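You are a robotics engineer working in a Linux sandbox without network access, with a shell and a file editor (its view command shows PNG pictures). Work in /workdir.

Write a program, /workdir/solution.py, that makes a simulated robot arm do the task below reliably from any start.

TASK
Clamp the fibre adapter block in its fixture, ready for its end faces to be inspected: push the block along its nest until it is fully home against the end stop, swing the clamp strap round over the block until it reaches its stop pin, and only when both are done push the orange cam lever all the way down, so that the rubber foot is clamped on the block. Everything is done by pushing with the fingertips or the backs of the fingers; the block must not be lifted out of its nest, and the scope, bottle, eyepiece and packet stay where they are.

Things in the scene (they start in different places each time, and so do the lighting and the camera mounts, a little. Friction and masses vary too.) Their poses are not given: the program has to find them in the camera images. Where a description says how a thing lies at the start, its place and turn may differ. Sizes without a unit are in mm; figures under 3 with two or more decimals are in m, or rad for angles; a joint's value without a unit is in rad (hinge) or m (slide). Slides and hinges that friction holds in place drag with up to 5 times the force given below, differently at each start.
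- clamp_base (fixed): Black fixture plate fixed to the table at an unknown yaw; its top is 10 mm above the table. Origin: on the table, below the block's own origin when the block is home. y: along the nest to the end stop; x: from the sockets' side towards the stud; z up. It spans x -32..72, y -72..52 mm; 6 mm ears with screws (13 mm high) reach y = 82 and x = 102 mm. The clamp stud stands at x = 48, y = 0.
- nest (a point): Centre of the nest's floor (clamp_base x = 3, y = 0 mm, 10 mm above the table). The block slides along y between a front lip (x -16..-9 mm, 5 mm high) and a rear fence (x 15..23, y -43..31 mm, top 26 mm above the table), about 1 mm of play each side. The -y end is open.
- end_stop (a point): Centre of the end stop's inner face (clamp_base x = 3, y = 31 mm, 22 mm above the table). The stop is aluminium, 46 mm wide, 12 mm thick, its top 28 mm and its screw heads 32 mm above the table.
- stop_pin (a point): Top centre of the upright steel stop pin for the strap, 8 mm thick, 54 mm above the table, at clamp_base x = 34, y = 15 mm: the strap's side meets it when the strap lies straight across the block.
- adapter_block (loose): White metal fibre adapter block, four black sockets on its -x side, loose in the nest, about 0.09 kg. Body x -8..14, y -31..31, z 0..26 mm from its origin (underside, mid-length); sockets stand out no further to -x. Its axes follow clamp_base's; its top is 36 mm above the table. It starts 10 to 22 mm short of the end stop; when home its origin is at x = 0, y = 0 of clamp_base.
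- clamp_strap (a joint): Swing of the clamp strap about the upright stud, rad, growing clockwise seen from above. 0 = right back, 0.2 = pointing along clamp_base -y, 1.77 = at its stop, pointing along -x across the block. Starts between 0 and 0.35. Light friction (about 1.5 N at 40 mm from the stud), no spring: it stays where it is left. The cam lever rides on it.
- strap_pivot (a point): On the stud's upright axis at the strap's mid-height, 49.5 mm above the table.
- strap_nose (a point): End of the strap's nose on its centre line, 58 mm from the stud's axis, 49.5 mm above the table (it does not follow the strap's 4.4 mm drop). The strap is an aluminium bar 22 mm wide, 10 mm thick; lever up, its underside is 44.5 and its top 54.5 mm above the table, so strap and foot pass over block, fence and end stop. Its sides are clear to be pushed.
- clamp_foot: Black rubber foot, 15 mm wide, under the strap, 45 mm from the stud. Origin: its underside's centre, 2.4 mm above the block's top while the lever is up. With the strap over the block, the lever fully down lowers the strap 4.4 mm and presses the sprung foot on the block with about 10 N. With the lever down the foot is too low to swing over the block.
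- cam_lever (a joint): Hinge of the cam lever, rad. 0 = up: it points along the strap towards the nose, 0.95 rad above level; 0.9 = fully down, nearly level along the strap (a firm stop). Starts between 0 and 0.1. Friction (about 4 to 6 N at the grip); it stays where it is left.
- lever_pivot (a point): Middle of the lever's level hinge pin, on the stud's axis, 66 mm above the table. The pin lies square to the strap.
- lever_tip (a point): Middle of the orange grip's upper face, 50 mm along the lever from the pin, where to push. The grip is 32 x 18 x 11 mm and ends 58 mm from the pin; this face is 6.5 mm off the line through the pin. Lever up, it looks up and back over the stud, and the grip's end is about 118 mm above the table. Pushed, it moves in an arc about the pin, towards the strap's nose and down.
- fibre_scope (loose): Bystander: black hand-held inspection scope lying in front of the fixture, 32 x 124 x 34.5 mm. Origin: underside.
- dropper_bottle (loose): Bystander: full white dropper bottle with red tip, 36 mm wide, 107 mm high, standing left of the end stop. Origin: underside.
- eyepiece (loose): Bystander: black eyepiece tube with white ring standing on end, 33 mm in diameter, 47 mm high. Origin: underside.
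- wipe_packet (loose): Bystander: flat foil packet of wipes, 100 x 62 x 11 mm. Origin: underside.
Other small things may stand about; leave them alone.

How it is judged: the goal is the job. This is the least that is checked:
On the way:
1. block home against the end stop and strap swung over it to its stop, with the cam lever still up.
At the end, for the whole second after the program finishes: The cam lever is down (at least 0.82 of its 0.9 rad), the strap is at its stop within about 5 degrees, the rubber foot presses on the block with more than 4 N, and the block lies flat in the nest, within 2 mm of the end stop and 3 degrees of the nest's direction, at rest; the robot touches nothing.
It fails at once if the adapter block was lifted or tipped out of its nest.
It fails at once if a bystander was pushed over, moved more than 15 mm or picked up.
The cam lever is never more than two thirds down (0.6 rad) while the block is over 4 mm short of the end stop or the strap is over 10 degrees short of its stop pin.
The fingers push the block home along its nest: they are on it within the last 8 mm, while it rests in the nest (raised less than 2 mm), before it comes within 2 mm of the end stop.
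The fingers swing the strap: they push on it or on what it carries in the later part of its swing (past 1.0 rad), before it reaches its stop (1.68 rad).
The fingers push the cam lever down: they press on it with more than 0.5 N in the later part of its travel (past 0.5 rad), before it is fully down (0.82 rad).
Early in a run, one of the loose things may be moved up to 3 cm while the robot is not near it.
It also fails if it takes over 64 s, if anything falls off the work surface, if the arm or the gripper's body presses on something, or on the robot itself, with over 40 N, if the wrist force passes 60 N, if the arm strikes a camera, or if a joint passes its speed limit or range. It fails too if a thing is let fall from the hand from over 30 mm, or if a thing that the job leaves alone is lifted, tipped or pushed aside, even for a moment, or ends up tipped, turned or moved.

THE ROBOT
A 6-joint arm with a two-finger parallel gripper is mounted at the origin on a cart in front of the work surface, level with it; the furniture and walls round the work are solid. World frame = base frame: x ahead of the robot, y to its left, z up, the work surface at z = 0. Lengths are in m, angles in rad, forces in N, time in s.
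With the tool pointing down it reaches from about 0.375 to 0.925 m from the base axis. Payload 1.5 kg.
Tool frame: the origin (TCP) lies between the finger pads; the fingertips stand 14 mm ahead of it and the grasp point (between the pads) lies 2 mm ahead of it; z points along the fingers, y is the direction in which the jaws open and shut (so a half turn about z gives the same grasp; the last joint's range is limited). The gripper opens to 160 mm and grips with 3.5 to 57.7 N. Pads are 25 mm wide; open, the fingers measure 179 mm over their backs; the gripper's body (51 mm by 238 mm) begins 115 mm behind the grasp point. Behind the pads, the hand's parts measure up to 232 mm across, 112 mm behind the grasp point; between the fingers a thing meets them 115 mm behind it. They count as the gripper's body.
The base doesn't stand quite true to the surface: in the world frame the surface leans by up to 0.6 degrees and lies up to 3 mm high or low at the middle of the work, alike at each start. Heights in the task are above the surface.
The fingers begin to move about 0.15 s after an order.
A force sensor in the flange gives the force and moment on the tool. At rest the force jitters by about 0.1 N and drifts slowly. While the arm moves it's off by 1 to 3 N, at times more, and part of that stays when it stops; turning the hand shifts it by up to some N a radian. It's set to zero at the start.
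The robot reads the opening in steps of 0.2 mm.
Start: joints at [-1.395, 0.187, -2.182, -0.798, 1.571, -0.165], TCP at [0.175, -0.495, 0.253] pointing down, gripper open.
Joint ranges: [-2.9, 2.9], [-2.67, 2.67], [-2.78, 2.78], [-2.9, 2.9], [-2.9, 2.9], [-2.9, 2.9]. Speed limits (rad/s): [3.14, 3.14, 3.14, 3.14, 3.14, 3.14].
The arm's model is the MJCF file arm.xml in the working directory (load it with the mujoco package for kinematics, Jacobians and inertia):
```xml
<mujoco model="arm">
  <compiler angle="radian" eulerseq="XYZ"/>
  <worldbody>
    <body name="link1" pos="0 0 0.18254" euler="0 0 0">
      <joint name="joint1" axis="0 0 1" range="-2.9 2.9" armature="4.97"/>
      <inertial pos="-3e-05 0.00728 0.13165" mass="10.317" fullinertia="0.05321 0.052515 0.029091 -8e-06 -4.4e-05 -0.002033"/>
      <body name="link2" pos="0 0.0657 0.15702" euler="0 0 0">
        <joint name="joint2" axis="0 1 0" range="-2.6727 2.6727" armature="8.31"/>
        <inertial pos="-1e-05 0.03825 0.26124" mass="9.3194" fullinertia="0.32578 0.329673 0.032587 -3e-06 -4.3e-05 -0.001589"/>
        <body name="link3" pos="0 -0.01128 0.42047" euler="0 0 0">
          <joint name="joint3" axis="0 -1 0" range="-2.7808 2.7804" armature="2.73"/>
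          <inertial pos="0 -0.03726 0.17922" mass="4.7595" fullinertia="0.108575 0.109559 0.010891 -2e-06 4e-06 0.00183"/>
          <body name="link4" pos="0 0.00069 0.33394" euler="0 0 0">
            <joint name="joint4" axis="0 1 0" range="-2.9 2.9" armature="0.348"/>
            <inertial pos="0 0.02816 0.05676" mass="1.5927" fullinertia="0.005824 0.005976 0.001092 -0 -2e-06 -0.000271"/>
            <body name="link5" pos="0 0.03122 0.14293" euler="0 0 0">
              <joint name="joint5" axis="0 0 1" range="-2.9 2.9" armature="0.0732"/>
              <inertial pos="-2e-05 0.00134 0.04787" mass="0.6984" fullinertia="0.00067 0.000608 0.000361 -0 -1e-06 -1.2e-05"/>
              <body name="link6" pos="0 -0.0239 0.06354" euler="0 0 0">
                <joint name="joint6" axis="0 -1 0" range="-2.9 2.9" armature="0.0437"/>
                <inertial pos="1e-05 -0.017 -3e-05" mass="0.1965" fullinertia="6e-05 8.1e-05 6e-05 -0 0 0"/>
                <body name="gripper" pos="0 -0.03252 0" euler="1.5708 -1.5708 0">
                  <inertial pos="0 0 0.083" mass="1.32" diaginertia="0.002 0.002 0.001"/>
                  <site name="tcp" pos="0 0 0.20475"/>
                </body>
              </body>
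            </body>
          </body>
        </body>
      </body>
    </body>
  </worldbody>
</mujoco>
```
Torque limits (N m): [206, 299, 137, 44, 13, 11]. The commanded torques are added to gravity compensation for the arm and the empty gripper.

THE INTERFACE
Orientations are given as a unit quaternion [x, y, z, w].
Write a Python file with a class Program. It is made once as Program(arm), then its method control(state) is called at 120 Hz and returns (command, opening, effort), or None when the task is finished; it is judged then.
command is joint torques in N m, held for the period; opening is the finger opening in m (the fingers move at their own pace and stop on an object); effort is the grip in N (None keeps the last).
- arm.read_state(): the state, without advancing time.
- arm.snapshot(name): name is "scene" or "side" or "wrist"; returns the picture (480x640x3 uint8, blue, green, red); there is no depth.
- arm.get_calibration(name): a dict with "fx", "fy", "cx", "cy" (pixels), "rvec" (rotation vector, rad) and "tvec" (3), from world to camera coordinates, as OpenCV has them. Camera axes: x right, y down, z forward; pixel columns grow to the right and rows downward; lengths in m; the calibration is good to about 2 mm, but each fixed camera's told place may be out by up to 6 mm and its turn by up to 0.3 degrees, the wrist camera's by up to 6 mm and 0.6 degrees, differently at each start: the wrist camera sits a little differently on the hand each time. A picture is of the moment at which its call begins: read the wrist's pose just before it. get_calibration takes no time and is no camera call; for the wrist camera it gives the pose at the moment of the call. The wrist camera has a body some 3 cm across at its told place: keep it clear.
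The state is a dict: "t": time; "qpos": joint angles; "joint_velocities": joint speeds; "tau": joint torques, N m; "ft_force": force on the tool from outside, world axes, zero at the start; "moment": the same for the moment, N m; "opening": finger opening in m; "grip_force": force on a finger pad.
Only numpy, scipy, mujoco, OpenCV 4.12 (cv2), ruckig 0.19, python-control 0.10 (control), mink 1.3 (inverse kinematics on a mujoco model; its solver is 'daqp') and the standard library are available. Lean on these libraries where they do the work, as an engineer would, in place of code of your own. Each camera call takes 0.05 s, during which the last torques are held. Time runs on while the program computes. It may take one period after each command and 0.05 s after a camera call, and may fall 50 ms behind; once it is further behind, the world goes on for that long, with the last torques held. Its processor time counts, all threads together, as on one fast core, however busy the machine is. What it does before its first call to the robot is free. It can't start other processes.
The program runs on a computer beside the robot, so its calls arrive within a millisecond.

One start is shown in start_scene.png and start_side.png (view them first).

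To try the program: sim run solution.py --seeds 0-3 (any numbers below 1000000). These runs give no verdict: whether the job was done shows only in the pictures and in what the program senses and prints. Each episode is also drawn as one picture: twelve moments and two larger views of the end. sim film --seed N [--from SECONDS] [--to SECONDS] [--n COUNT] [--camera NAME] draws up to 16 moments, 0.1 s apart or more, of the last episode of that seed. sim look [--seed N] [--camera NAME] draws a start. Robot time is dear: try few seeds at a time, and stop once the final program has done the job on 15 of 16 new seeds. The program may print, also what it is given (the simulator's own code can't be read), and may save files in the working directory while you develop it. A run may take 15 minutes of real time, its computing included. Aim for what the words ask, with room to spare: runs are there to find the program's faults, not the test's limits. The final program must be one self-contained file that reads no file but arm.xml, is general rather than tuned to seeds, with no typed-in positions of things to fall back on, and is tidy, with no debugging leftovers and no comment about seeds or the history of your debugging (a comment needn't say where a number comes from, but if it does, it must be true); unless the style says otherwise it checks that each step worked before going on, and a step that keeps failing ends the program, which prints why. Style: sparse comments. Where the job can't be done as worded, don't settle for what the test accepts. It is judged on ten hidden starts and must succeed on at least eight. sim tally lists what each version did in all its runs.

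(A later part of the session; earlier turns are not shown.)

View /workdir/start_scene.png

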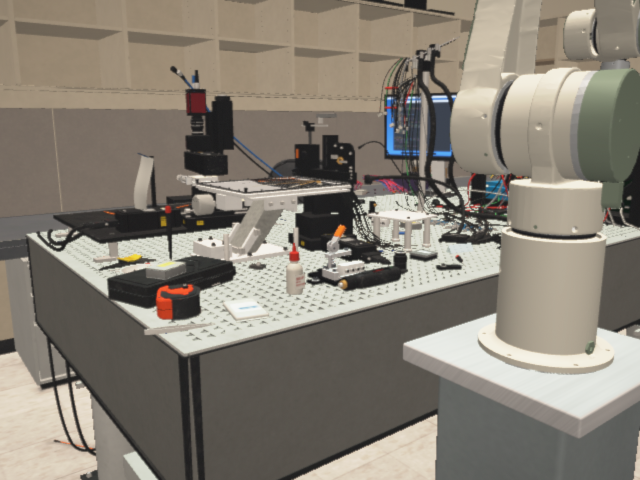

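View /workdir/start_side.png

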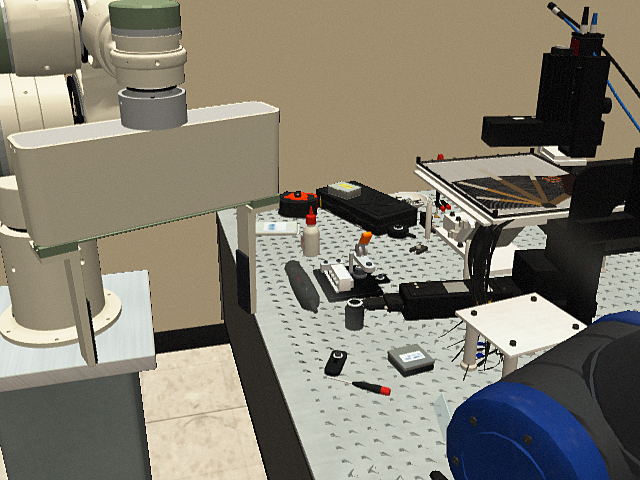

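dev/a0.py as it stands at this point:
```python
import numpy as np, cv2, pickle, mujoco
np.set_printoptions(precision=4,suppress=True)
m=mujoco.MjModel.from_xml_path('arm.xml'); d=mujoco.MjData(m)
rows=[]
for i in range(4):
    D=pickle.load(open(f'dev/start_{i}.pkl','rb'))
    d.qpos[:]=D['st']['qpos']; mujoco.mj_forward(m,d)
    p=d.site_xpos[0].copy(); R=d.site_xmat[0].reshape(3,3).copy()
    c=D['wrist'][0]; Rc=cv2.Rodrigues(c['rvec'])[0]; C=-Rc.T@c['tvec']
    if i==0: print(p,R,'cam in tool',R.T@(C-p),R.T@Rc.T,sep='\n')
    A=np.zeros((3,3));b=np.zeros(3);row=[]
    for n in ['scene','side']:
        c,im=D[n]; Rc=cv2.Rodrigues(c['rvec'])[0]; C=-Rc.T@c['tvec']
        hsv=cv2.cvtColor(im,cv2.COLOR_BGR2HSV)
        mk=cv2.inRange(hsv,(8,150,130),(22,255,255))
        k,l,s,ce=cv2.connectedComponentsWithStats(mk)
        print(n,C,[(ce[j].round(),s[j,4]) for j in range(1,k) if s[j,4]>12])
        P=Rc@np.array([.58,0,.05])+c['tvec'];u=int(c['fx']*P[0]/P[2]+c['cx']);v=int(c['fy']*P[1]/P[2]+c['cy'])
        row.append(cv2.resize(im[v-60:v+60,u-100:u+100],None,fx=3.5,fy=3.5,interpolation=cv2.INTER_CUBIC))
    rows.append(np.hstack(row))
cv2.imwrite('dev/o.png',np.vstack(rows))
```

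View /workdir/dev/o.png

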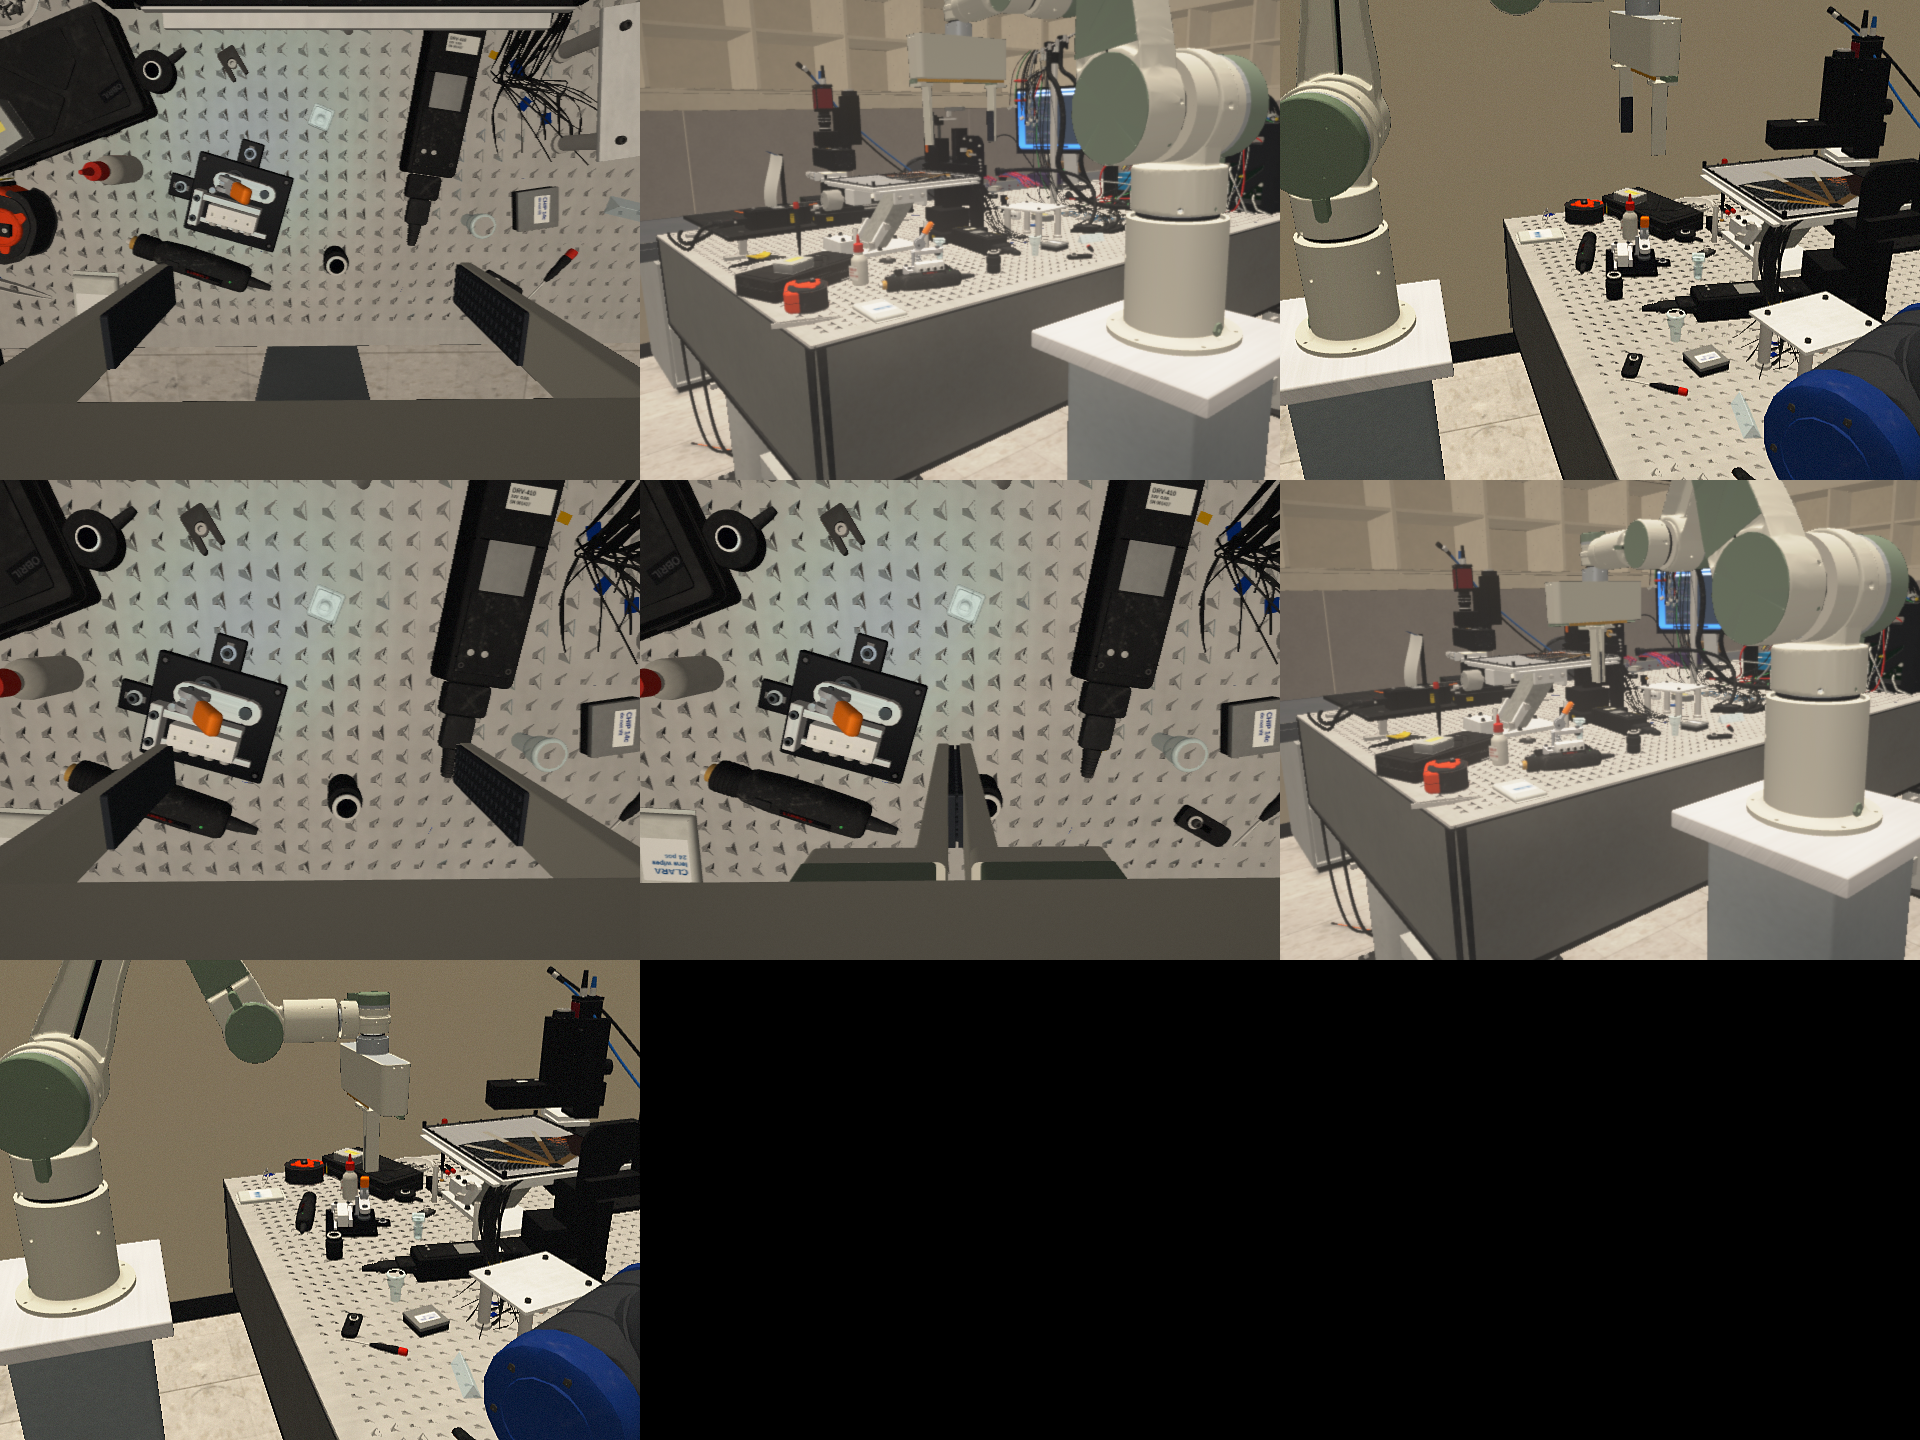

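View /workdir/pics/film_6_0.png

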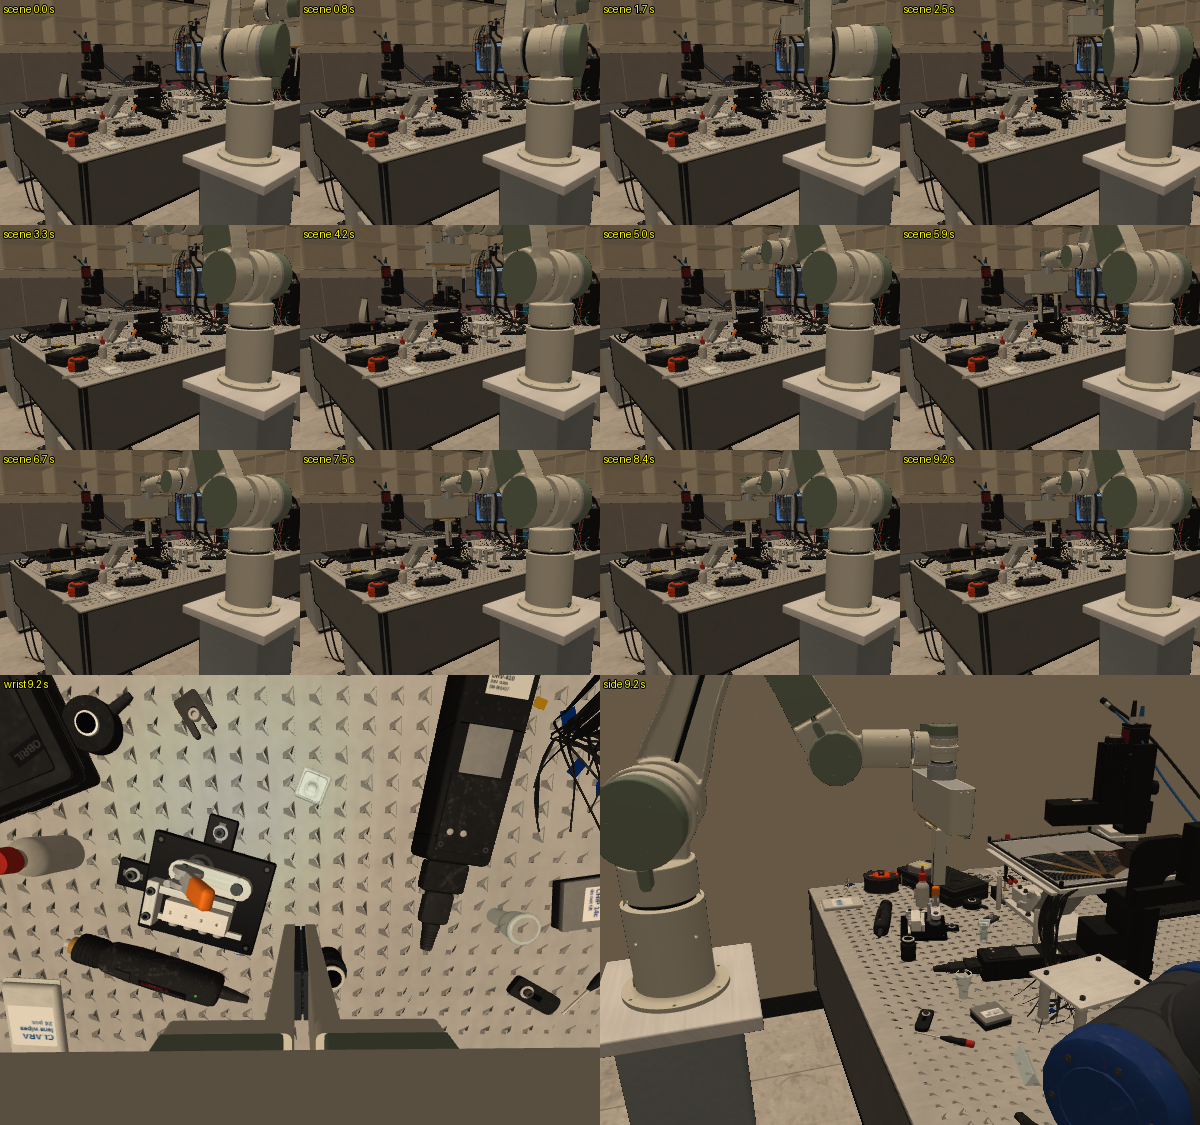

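```bash
cd /workdir; cat > dev/a1.py <<'E'
import numpy as np, cv2, pickle
def blobs(im):
    hsv=cv2.cvtColor(cv2.GaussianBlur(im,(3,3),0),cv2.COLOR_BGR2HSV)
    mk=cv2.inRange(hsv,(7,130,90),(20,255,255))
    k,l,s,ce=cv2.connectedComponentsWithStats(mk)
    return [(ce[j],s[j,4],np.median(hsv[l==j],0)) for j in range(1,k) if 15<s[j,4]<600]
def ray(c,uv):
    R=cv2.Rodrigues(c['rvec'])[0]; d=R.T@[(uv[0]-c['cx'])/c['fx'],(uv[1]-c['cy'])/c['fy'],1]
    return -R.T@c['tvec'],d/np.linalg.norm(d)
def grip(A,B):
    out=[]
    for a in blobs(A[1]):
        for b in blobs(B[1]):
            o1,d1=ray(A[0],a[0]);o2,d2=ray(B[0],b[0])
            t=np.linalg.lstsq(np.c_[d1,-d2],o2-o1,rcond=None)[0]; p1=o1+t[0]*d1;p2=o2+t[1]*d2;p=(p1+p2)/2
            out.append((np.hypot(np.linalg.norm(p1-p2),p[2]-.1),p,a[1:],b[1:]))
    return sorted(out,key=lambda x:x[0])
E
python - <<'E'
exec(open('dev/a1.py').read())
np.set_printoptions(precision=3,suppress=True)
for i in range(4):
    D=pickle.load(open(f'dev/start_{i}.pkl','rb'))
    for o in grip(D['scene'],D['side'])[:3]: print(i,o)
E
cat dev/base.py dev/a1.py > dev/p2.py; cat >> dev/p2.py <<'E'
class Program(Base):
    tag='v2'
    def run(s):
        yield from s.snap(('scene','side'))
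        g=grip(*[(v['cal'],v['im']) for v in s.views])[0][1]; print(g)
        s.open=0
        yield from s.move([.42,-.25,.28],down(-.8),1.5)
        c=np.r_[g[:2],0]+[-.02,.02,0]
        for i,(yaw,z,T) in enumerate([(-1.3,.22,1.8),(0,.155,1.5),(1.3,.155,1.5)]):
            R=down(yaw); yield from s.move(c-.066*R[:,0]+[0,0,z],R,T)
            yield from s.wait(.3); yield from s.snap()
E
sim run dev/p2.py --seeds 1-4
```

```text
0 (np.float64(0.0004420670349300126), array([0.551, 0.049, 0.1  ]), (np.int32(110), array([ 12., 201., 206.])), (np.int32(103), array([ 11., 252., 129.])))
0 (np.float64(0.017817264386365494), array([1.044, 0.134, 0.118]), (np.int32(20), array([  9. , 149.5, 124. ])), (np.int32(60), array([ 10., 160., 101.])))
0 (np.float64(0.044021849201138594), array([1.027, 0.135, 0.1  ]), (np.int32(20), array([  9. , 149.5, 124. ])), (np.int32(30), array([ 15., 157.,  91.])))
1 (np.float64(0.004122971760909312), array([0.551, 0.069, 0.103]), (np.int32(80), array([ 11. , 173.5, 211. ])), (np.int32(104), array([ 12. , 248.5, 142.5])))
1 (np.float64(0.13036074342682105), array([ 0.806, -0.081,  0.11 ]), (np.int32(80), array([ 11. , 173.5, 211. ])), (np.int32(368), array([ 17. , 156.5, 102. ])))
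1 (np.float64(0.1414812826040947), array([ 0.86 , -0.116,  0.104]), (np.int32(80), array([ 11. , 173.5, 211. ])), (np.int32(53), array([ 16., 142.,  92.])))
2 (np.float64(0.009260103689906712), array([ 0.535, -0.01 ,  0.103]), (np.int32(102), array([ 12. , 192.5, 205.5])), (np.int32(110), array([ 11. , 247. , 135.5])))
2 (np.float64(0.02382646952788592), array([1.043, 0.139, 0.122]), (np.int32(17), array([  9., 142., 114.])), (np.int32(60), array([ 10. , 152.5, 108. ])))
2 (np.float64(0.048873305314981644), array([0.442, 0.072, 0.142]), (np.int32(102), array([ 12. , 192.5, 205.5])), (np.int32(17), array([  7., 254., 250.])))
3 (np.float64(0.00967097976277029), array([0.547, 0.121, 0.102]), (np.int32(83), array([ 15., 190., 238.])), (np.int32(92), array([ 12. , 250. , 144.5])))
3 (np.float64(0.024240128180224287), array([0.466, 0.173, 0.122]), (np.int32(83), array([ 15., 190., 238.])), (np.int32(22), array([  7., 251., 239.])))
3 (np.float64(0.02443626182672506), array([0.449, 0.182, 0.124]), (np.int32(83), array([ 15., 190., 238.])), (np.int32(20), array([  7. , 253.5, 247. ])))
seed 1: ran (9.07 s)
  peaks (forces smoothed over 0.04 s; joint_speed as a share of its limit): {'wrist_N': 1.58, 'joint_speed': 0.57}
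  printed:
    [0.55150986 0.0490241  0.09960235]
seed 2: ran (9.07 s)
  peaks (forces smoothed over 0.04 s; joint_speed as a share of its limit): {'wrist_N': 1.59, 'joint_speed': 0.57}
  printed:
    [0.54736198 0.12130736 0.10200035]
seed 3: ran (9.07 s)
  peaks (forces smoothed over 0.04 s; joint_speed as a share of its limit): {'wrist_N': 1.54, 'joint_speed': 0.58}
  printed:
    [ 0.53517694 -0.00983566  0.10310316]
seed 4: ran (9.07 s)
  peaks (forces smoothed over 0.04 s; joint_speed as a share of its limit): {'wrist_N': 1.53, 'joint_speed': 0.58}
  printed:
    [ 0.53165966 -0.00483141  0.10365947]
seed 1 drawn, picture: /workdir/pics/film_10_1.png
seed 2 drawn, picture: /workdir/pics/film_10_2.png
seed 3 drawn, picture: /workdir/pics/film_10_3.png
seed 4 drawn, picture: /workdir/pics/film_10_4.png
4 run
```

```bash
cd /workdir; ls dev; python - <<'E'
import pickle,cv2,numpy as np,glob
rows=[]
for f in sorted(glob.glob('dev/v2_*.pkl')):
    V=pickle.load(open(f,'rb'))['views'][2:]
    rows.append(np.hstack([cv2.resize(v['im'][60:270,205:425],None,fx=2.8,fy=2.8,interpolation=cv2.INTER_CUBIC) for v in V]))
cv2.imwrite('dev/o.png',np.vstack(rows[:2]));cv2.imwrite('dev/o2.png',np.vstack(rows[2:]))
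E
```

View /workdir/dev/o.png

View /workdir/dev/o2.png

```text
a0.py
a1.py
base.py
o.png
p0.py
p1.py
p2.py
sheet.py
start_0.pkl
start_1.pkl
start_2.pkl
start_3.pkl
trk.py
v1_0.pkl
v2_0.pkl
v2_1.pkl
v2_2.pkl
v2_3.pkl
```

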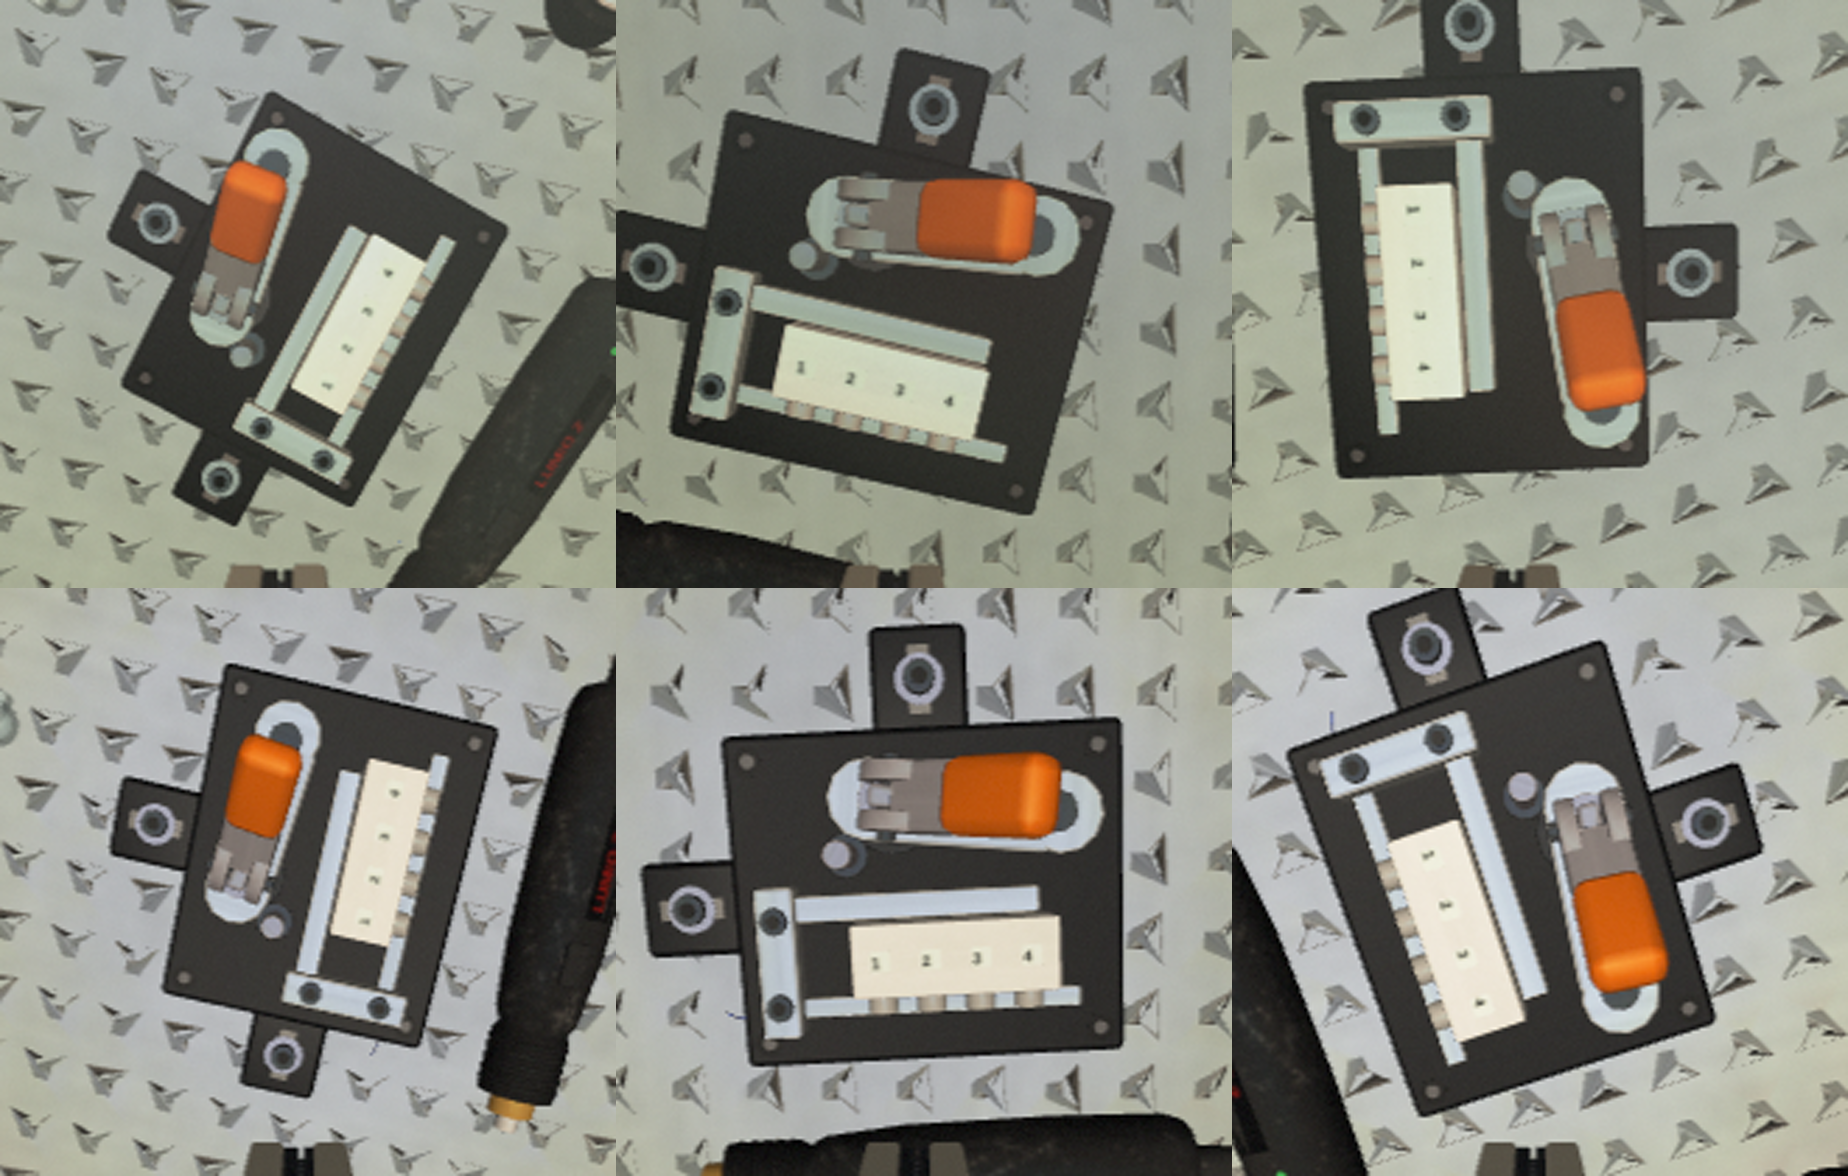

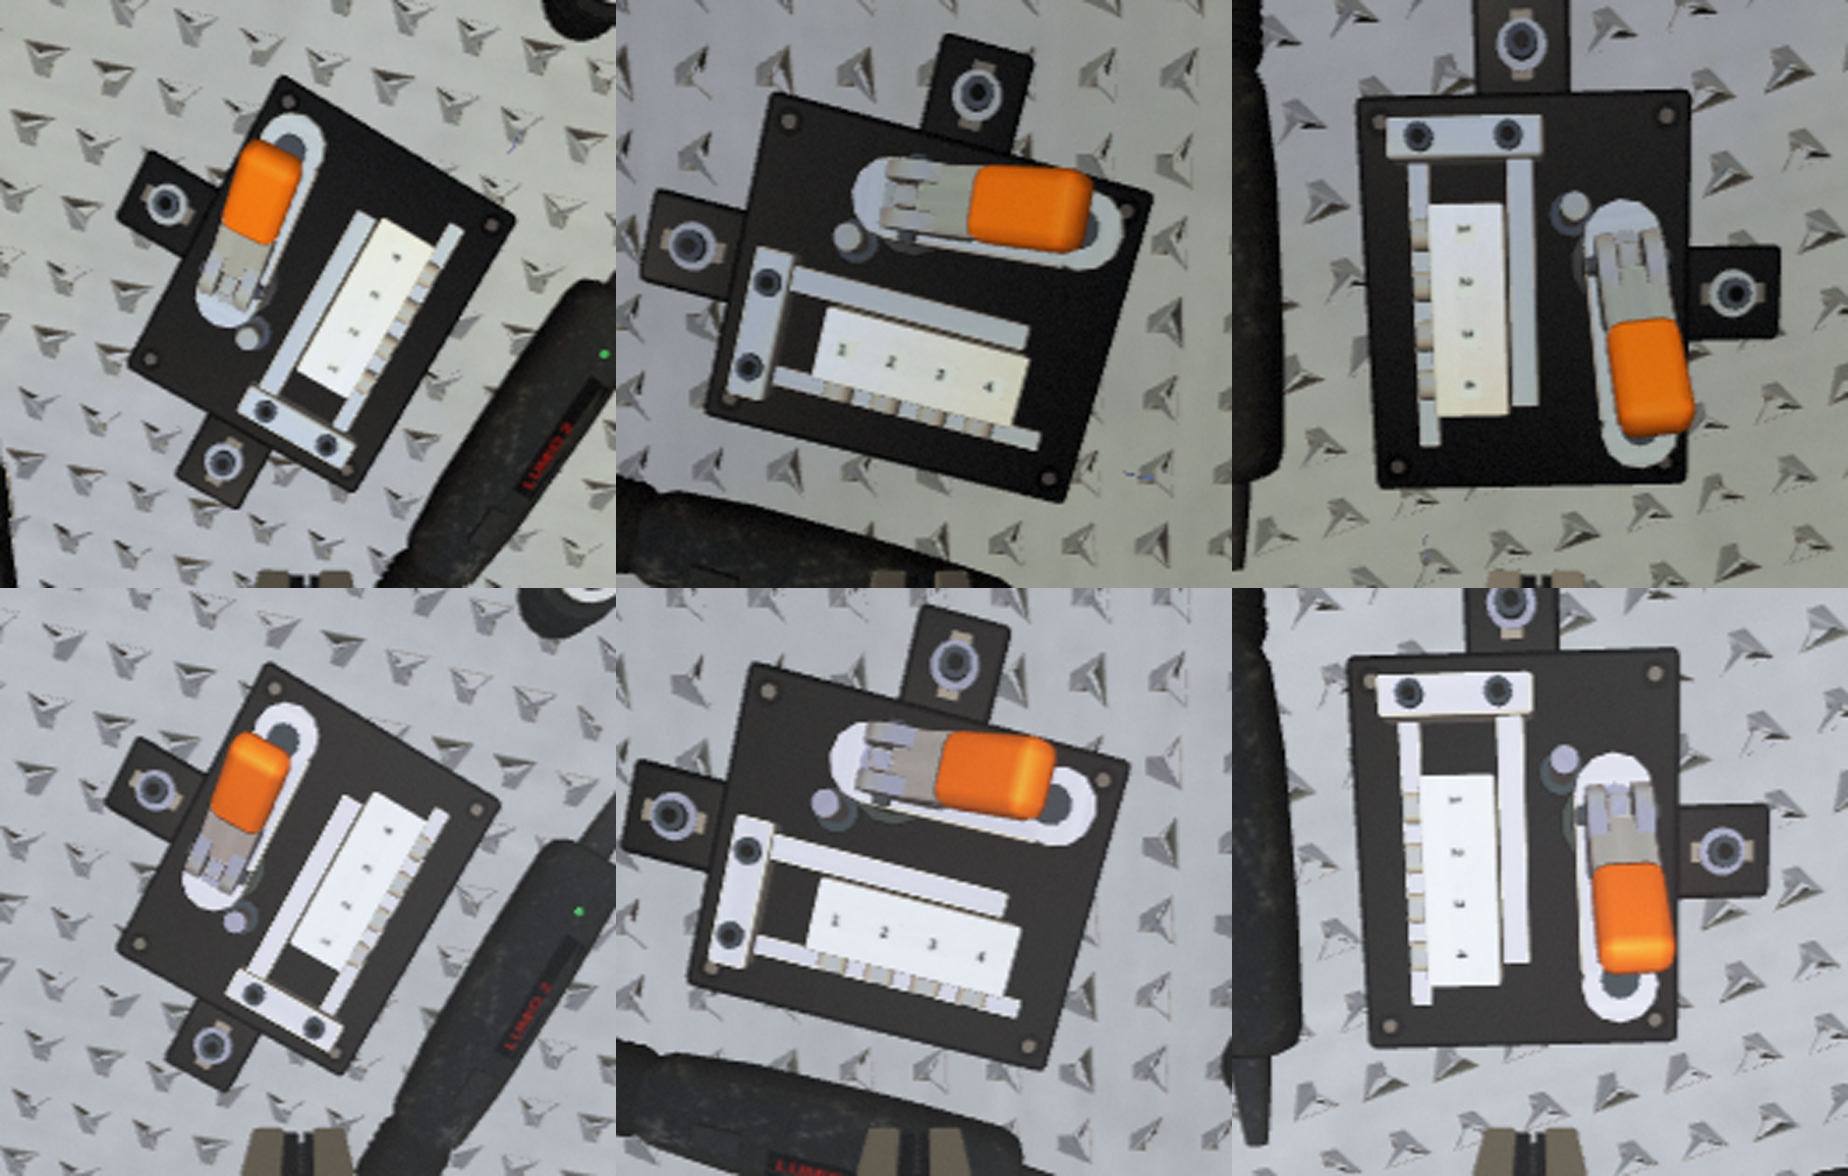

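```bash
cd /workdir; python - <<'E'
import pickle,cv2,numpy as np
V=pickle.load(open('dev/v1_0.pkl','rb'))['views']
def crop(i,x,y,w,h,k):
    im=cv2.resize(V[i]['im'][y:y+h,x:x+w],None,fx=k,fy=k,interpolation=cv2.INTER_CUBIC)
    for u in range(x//20*20+20,x+w,20): cv2.putText(im,str(u),(int((u-x+.5)*k),12),0,.4,(0,255,0)); cv2.line(im,(int((u-x+.5)*k),0),(int((u-x+.5)*k),20),(0,255,0))
    for v in range(y//20*20+20,y+h,20): cv2.putText(im,str(v),(0,int((v-y+.5)*k)),0,.4,(0,255,0)); cv2.line(im,(0,int((v-y+.5)*k)),(30,int((v-y+.5)*k)),(0,255,0))
    return im
cv2.imwrite('dev/o.png',np.vstack([np.hstack([crop(7,160,110,220,160,4),crop(8,330,110,220,160,4)]),np.hstack([crop(6,205,240,220,160,4),crop(2,60,0,220,160,4)])]))
E
```

View /workdir/dev/o.png

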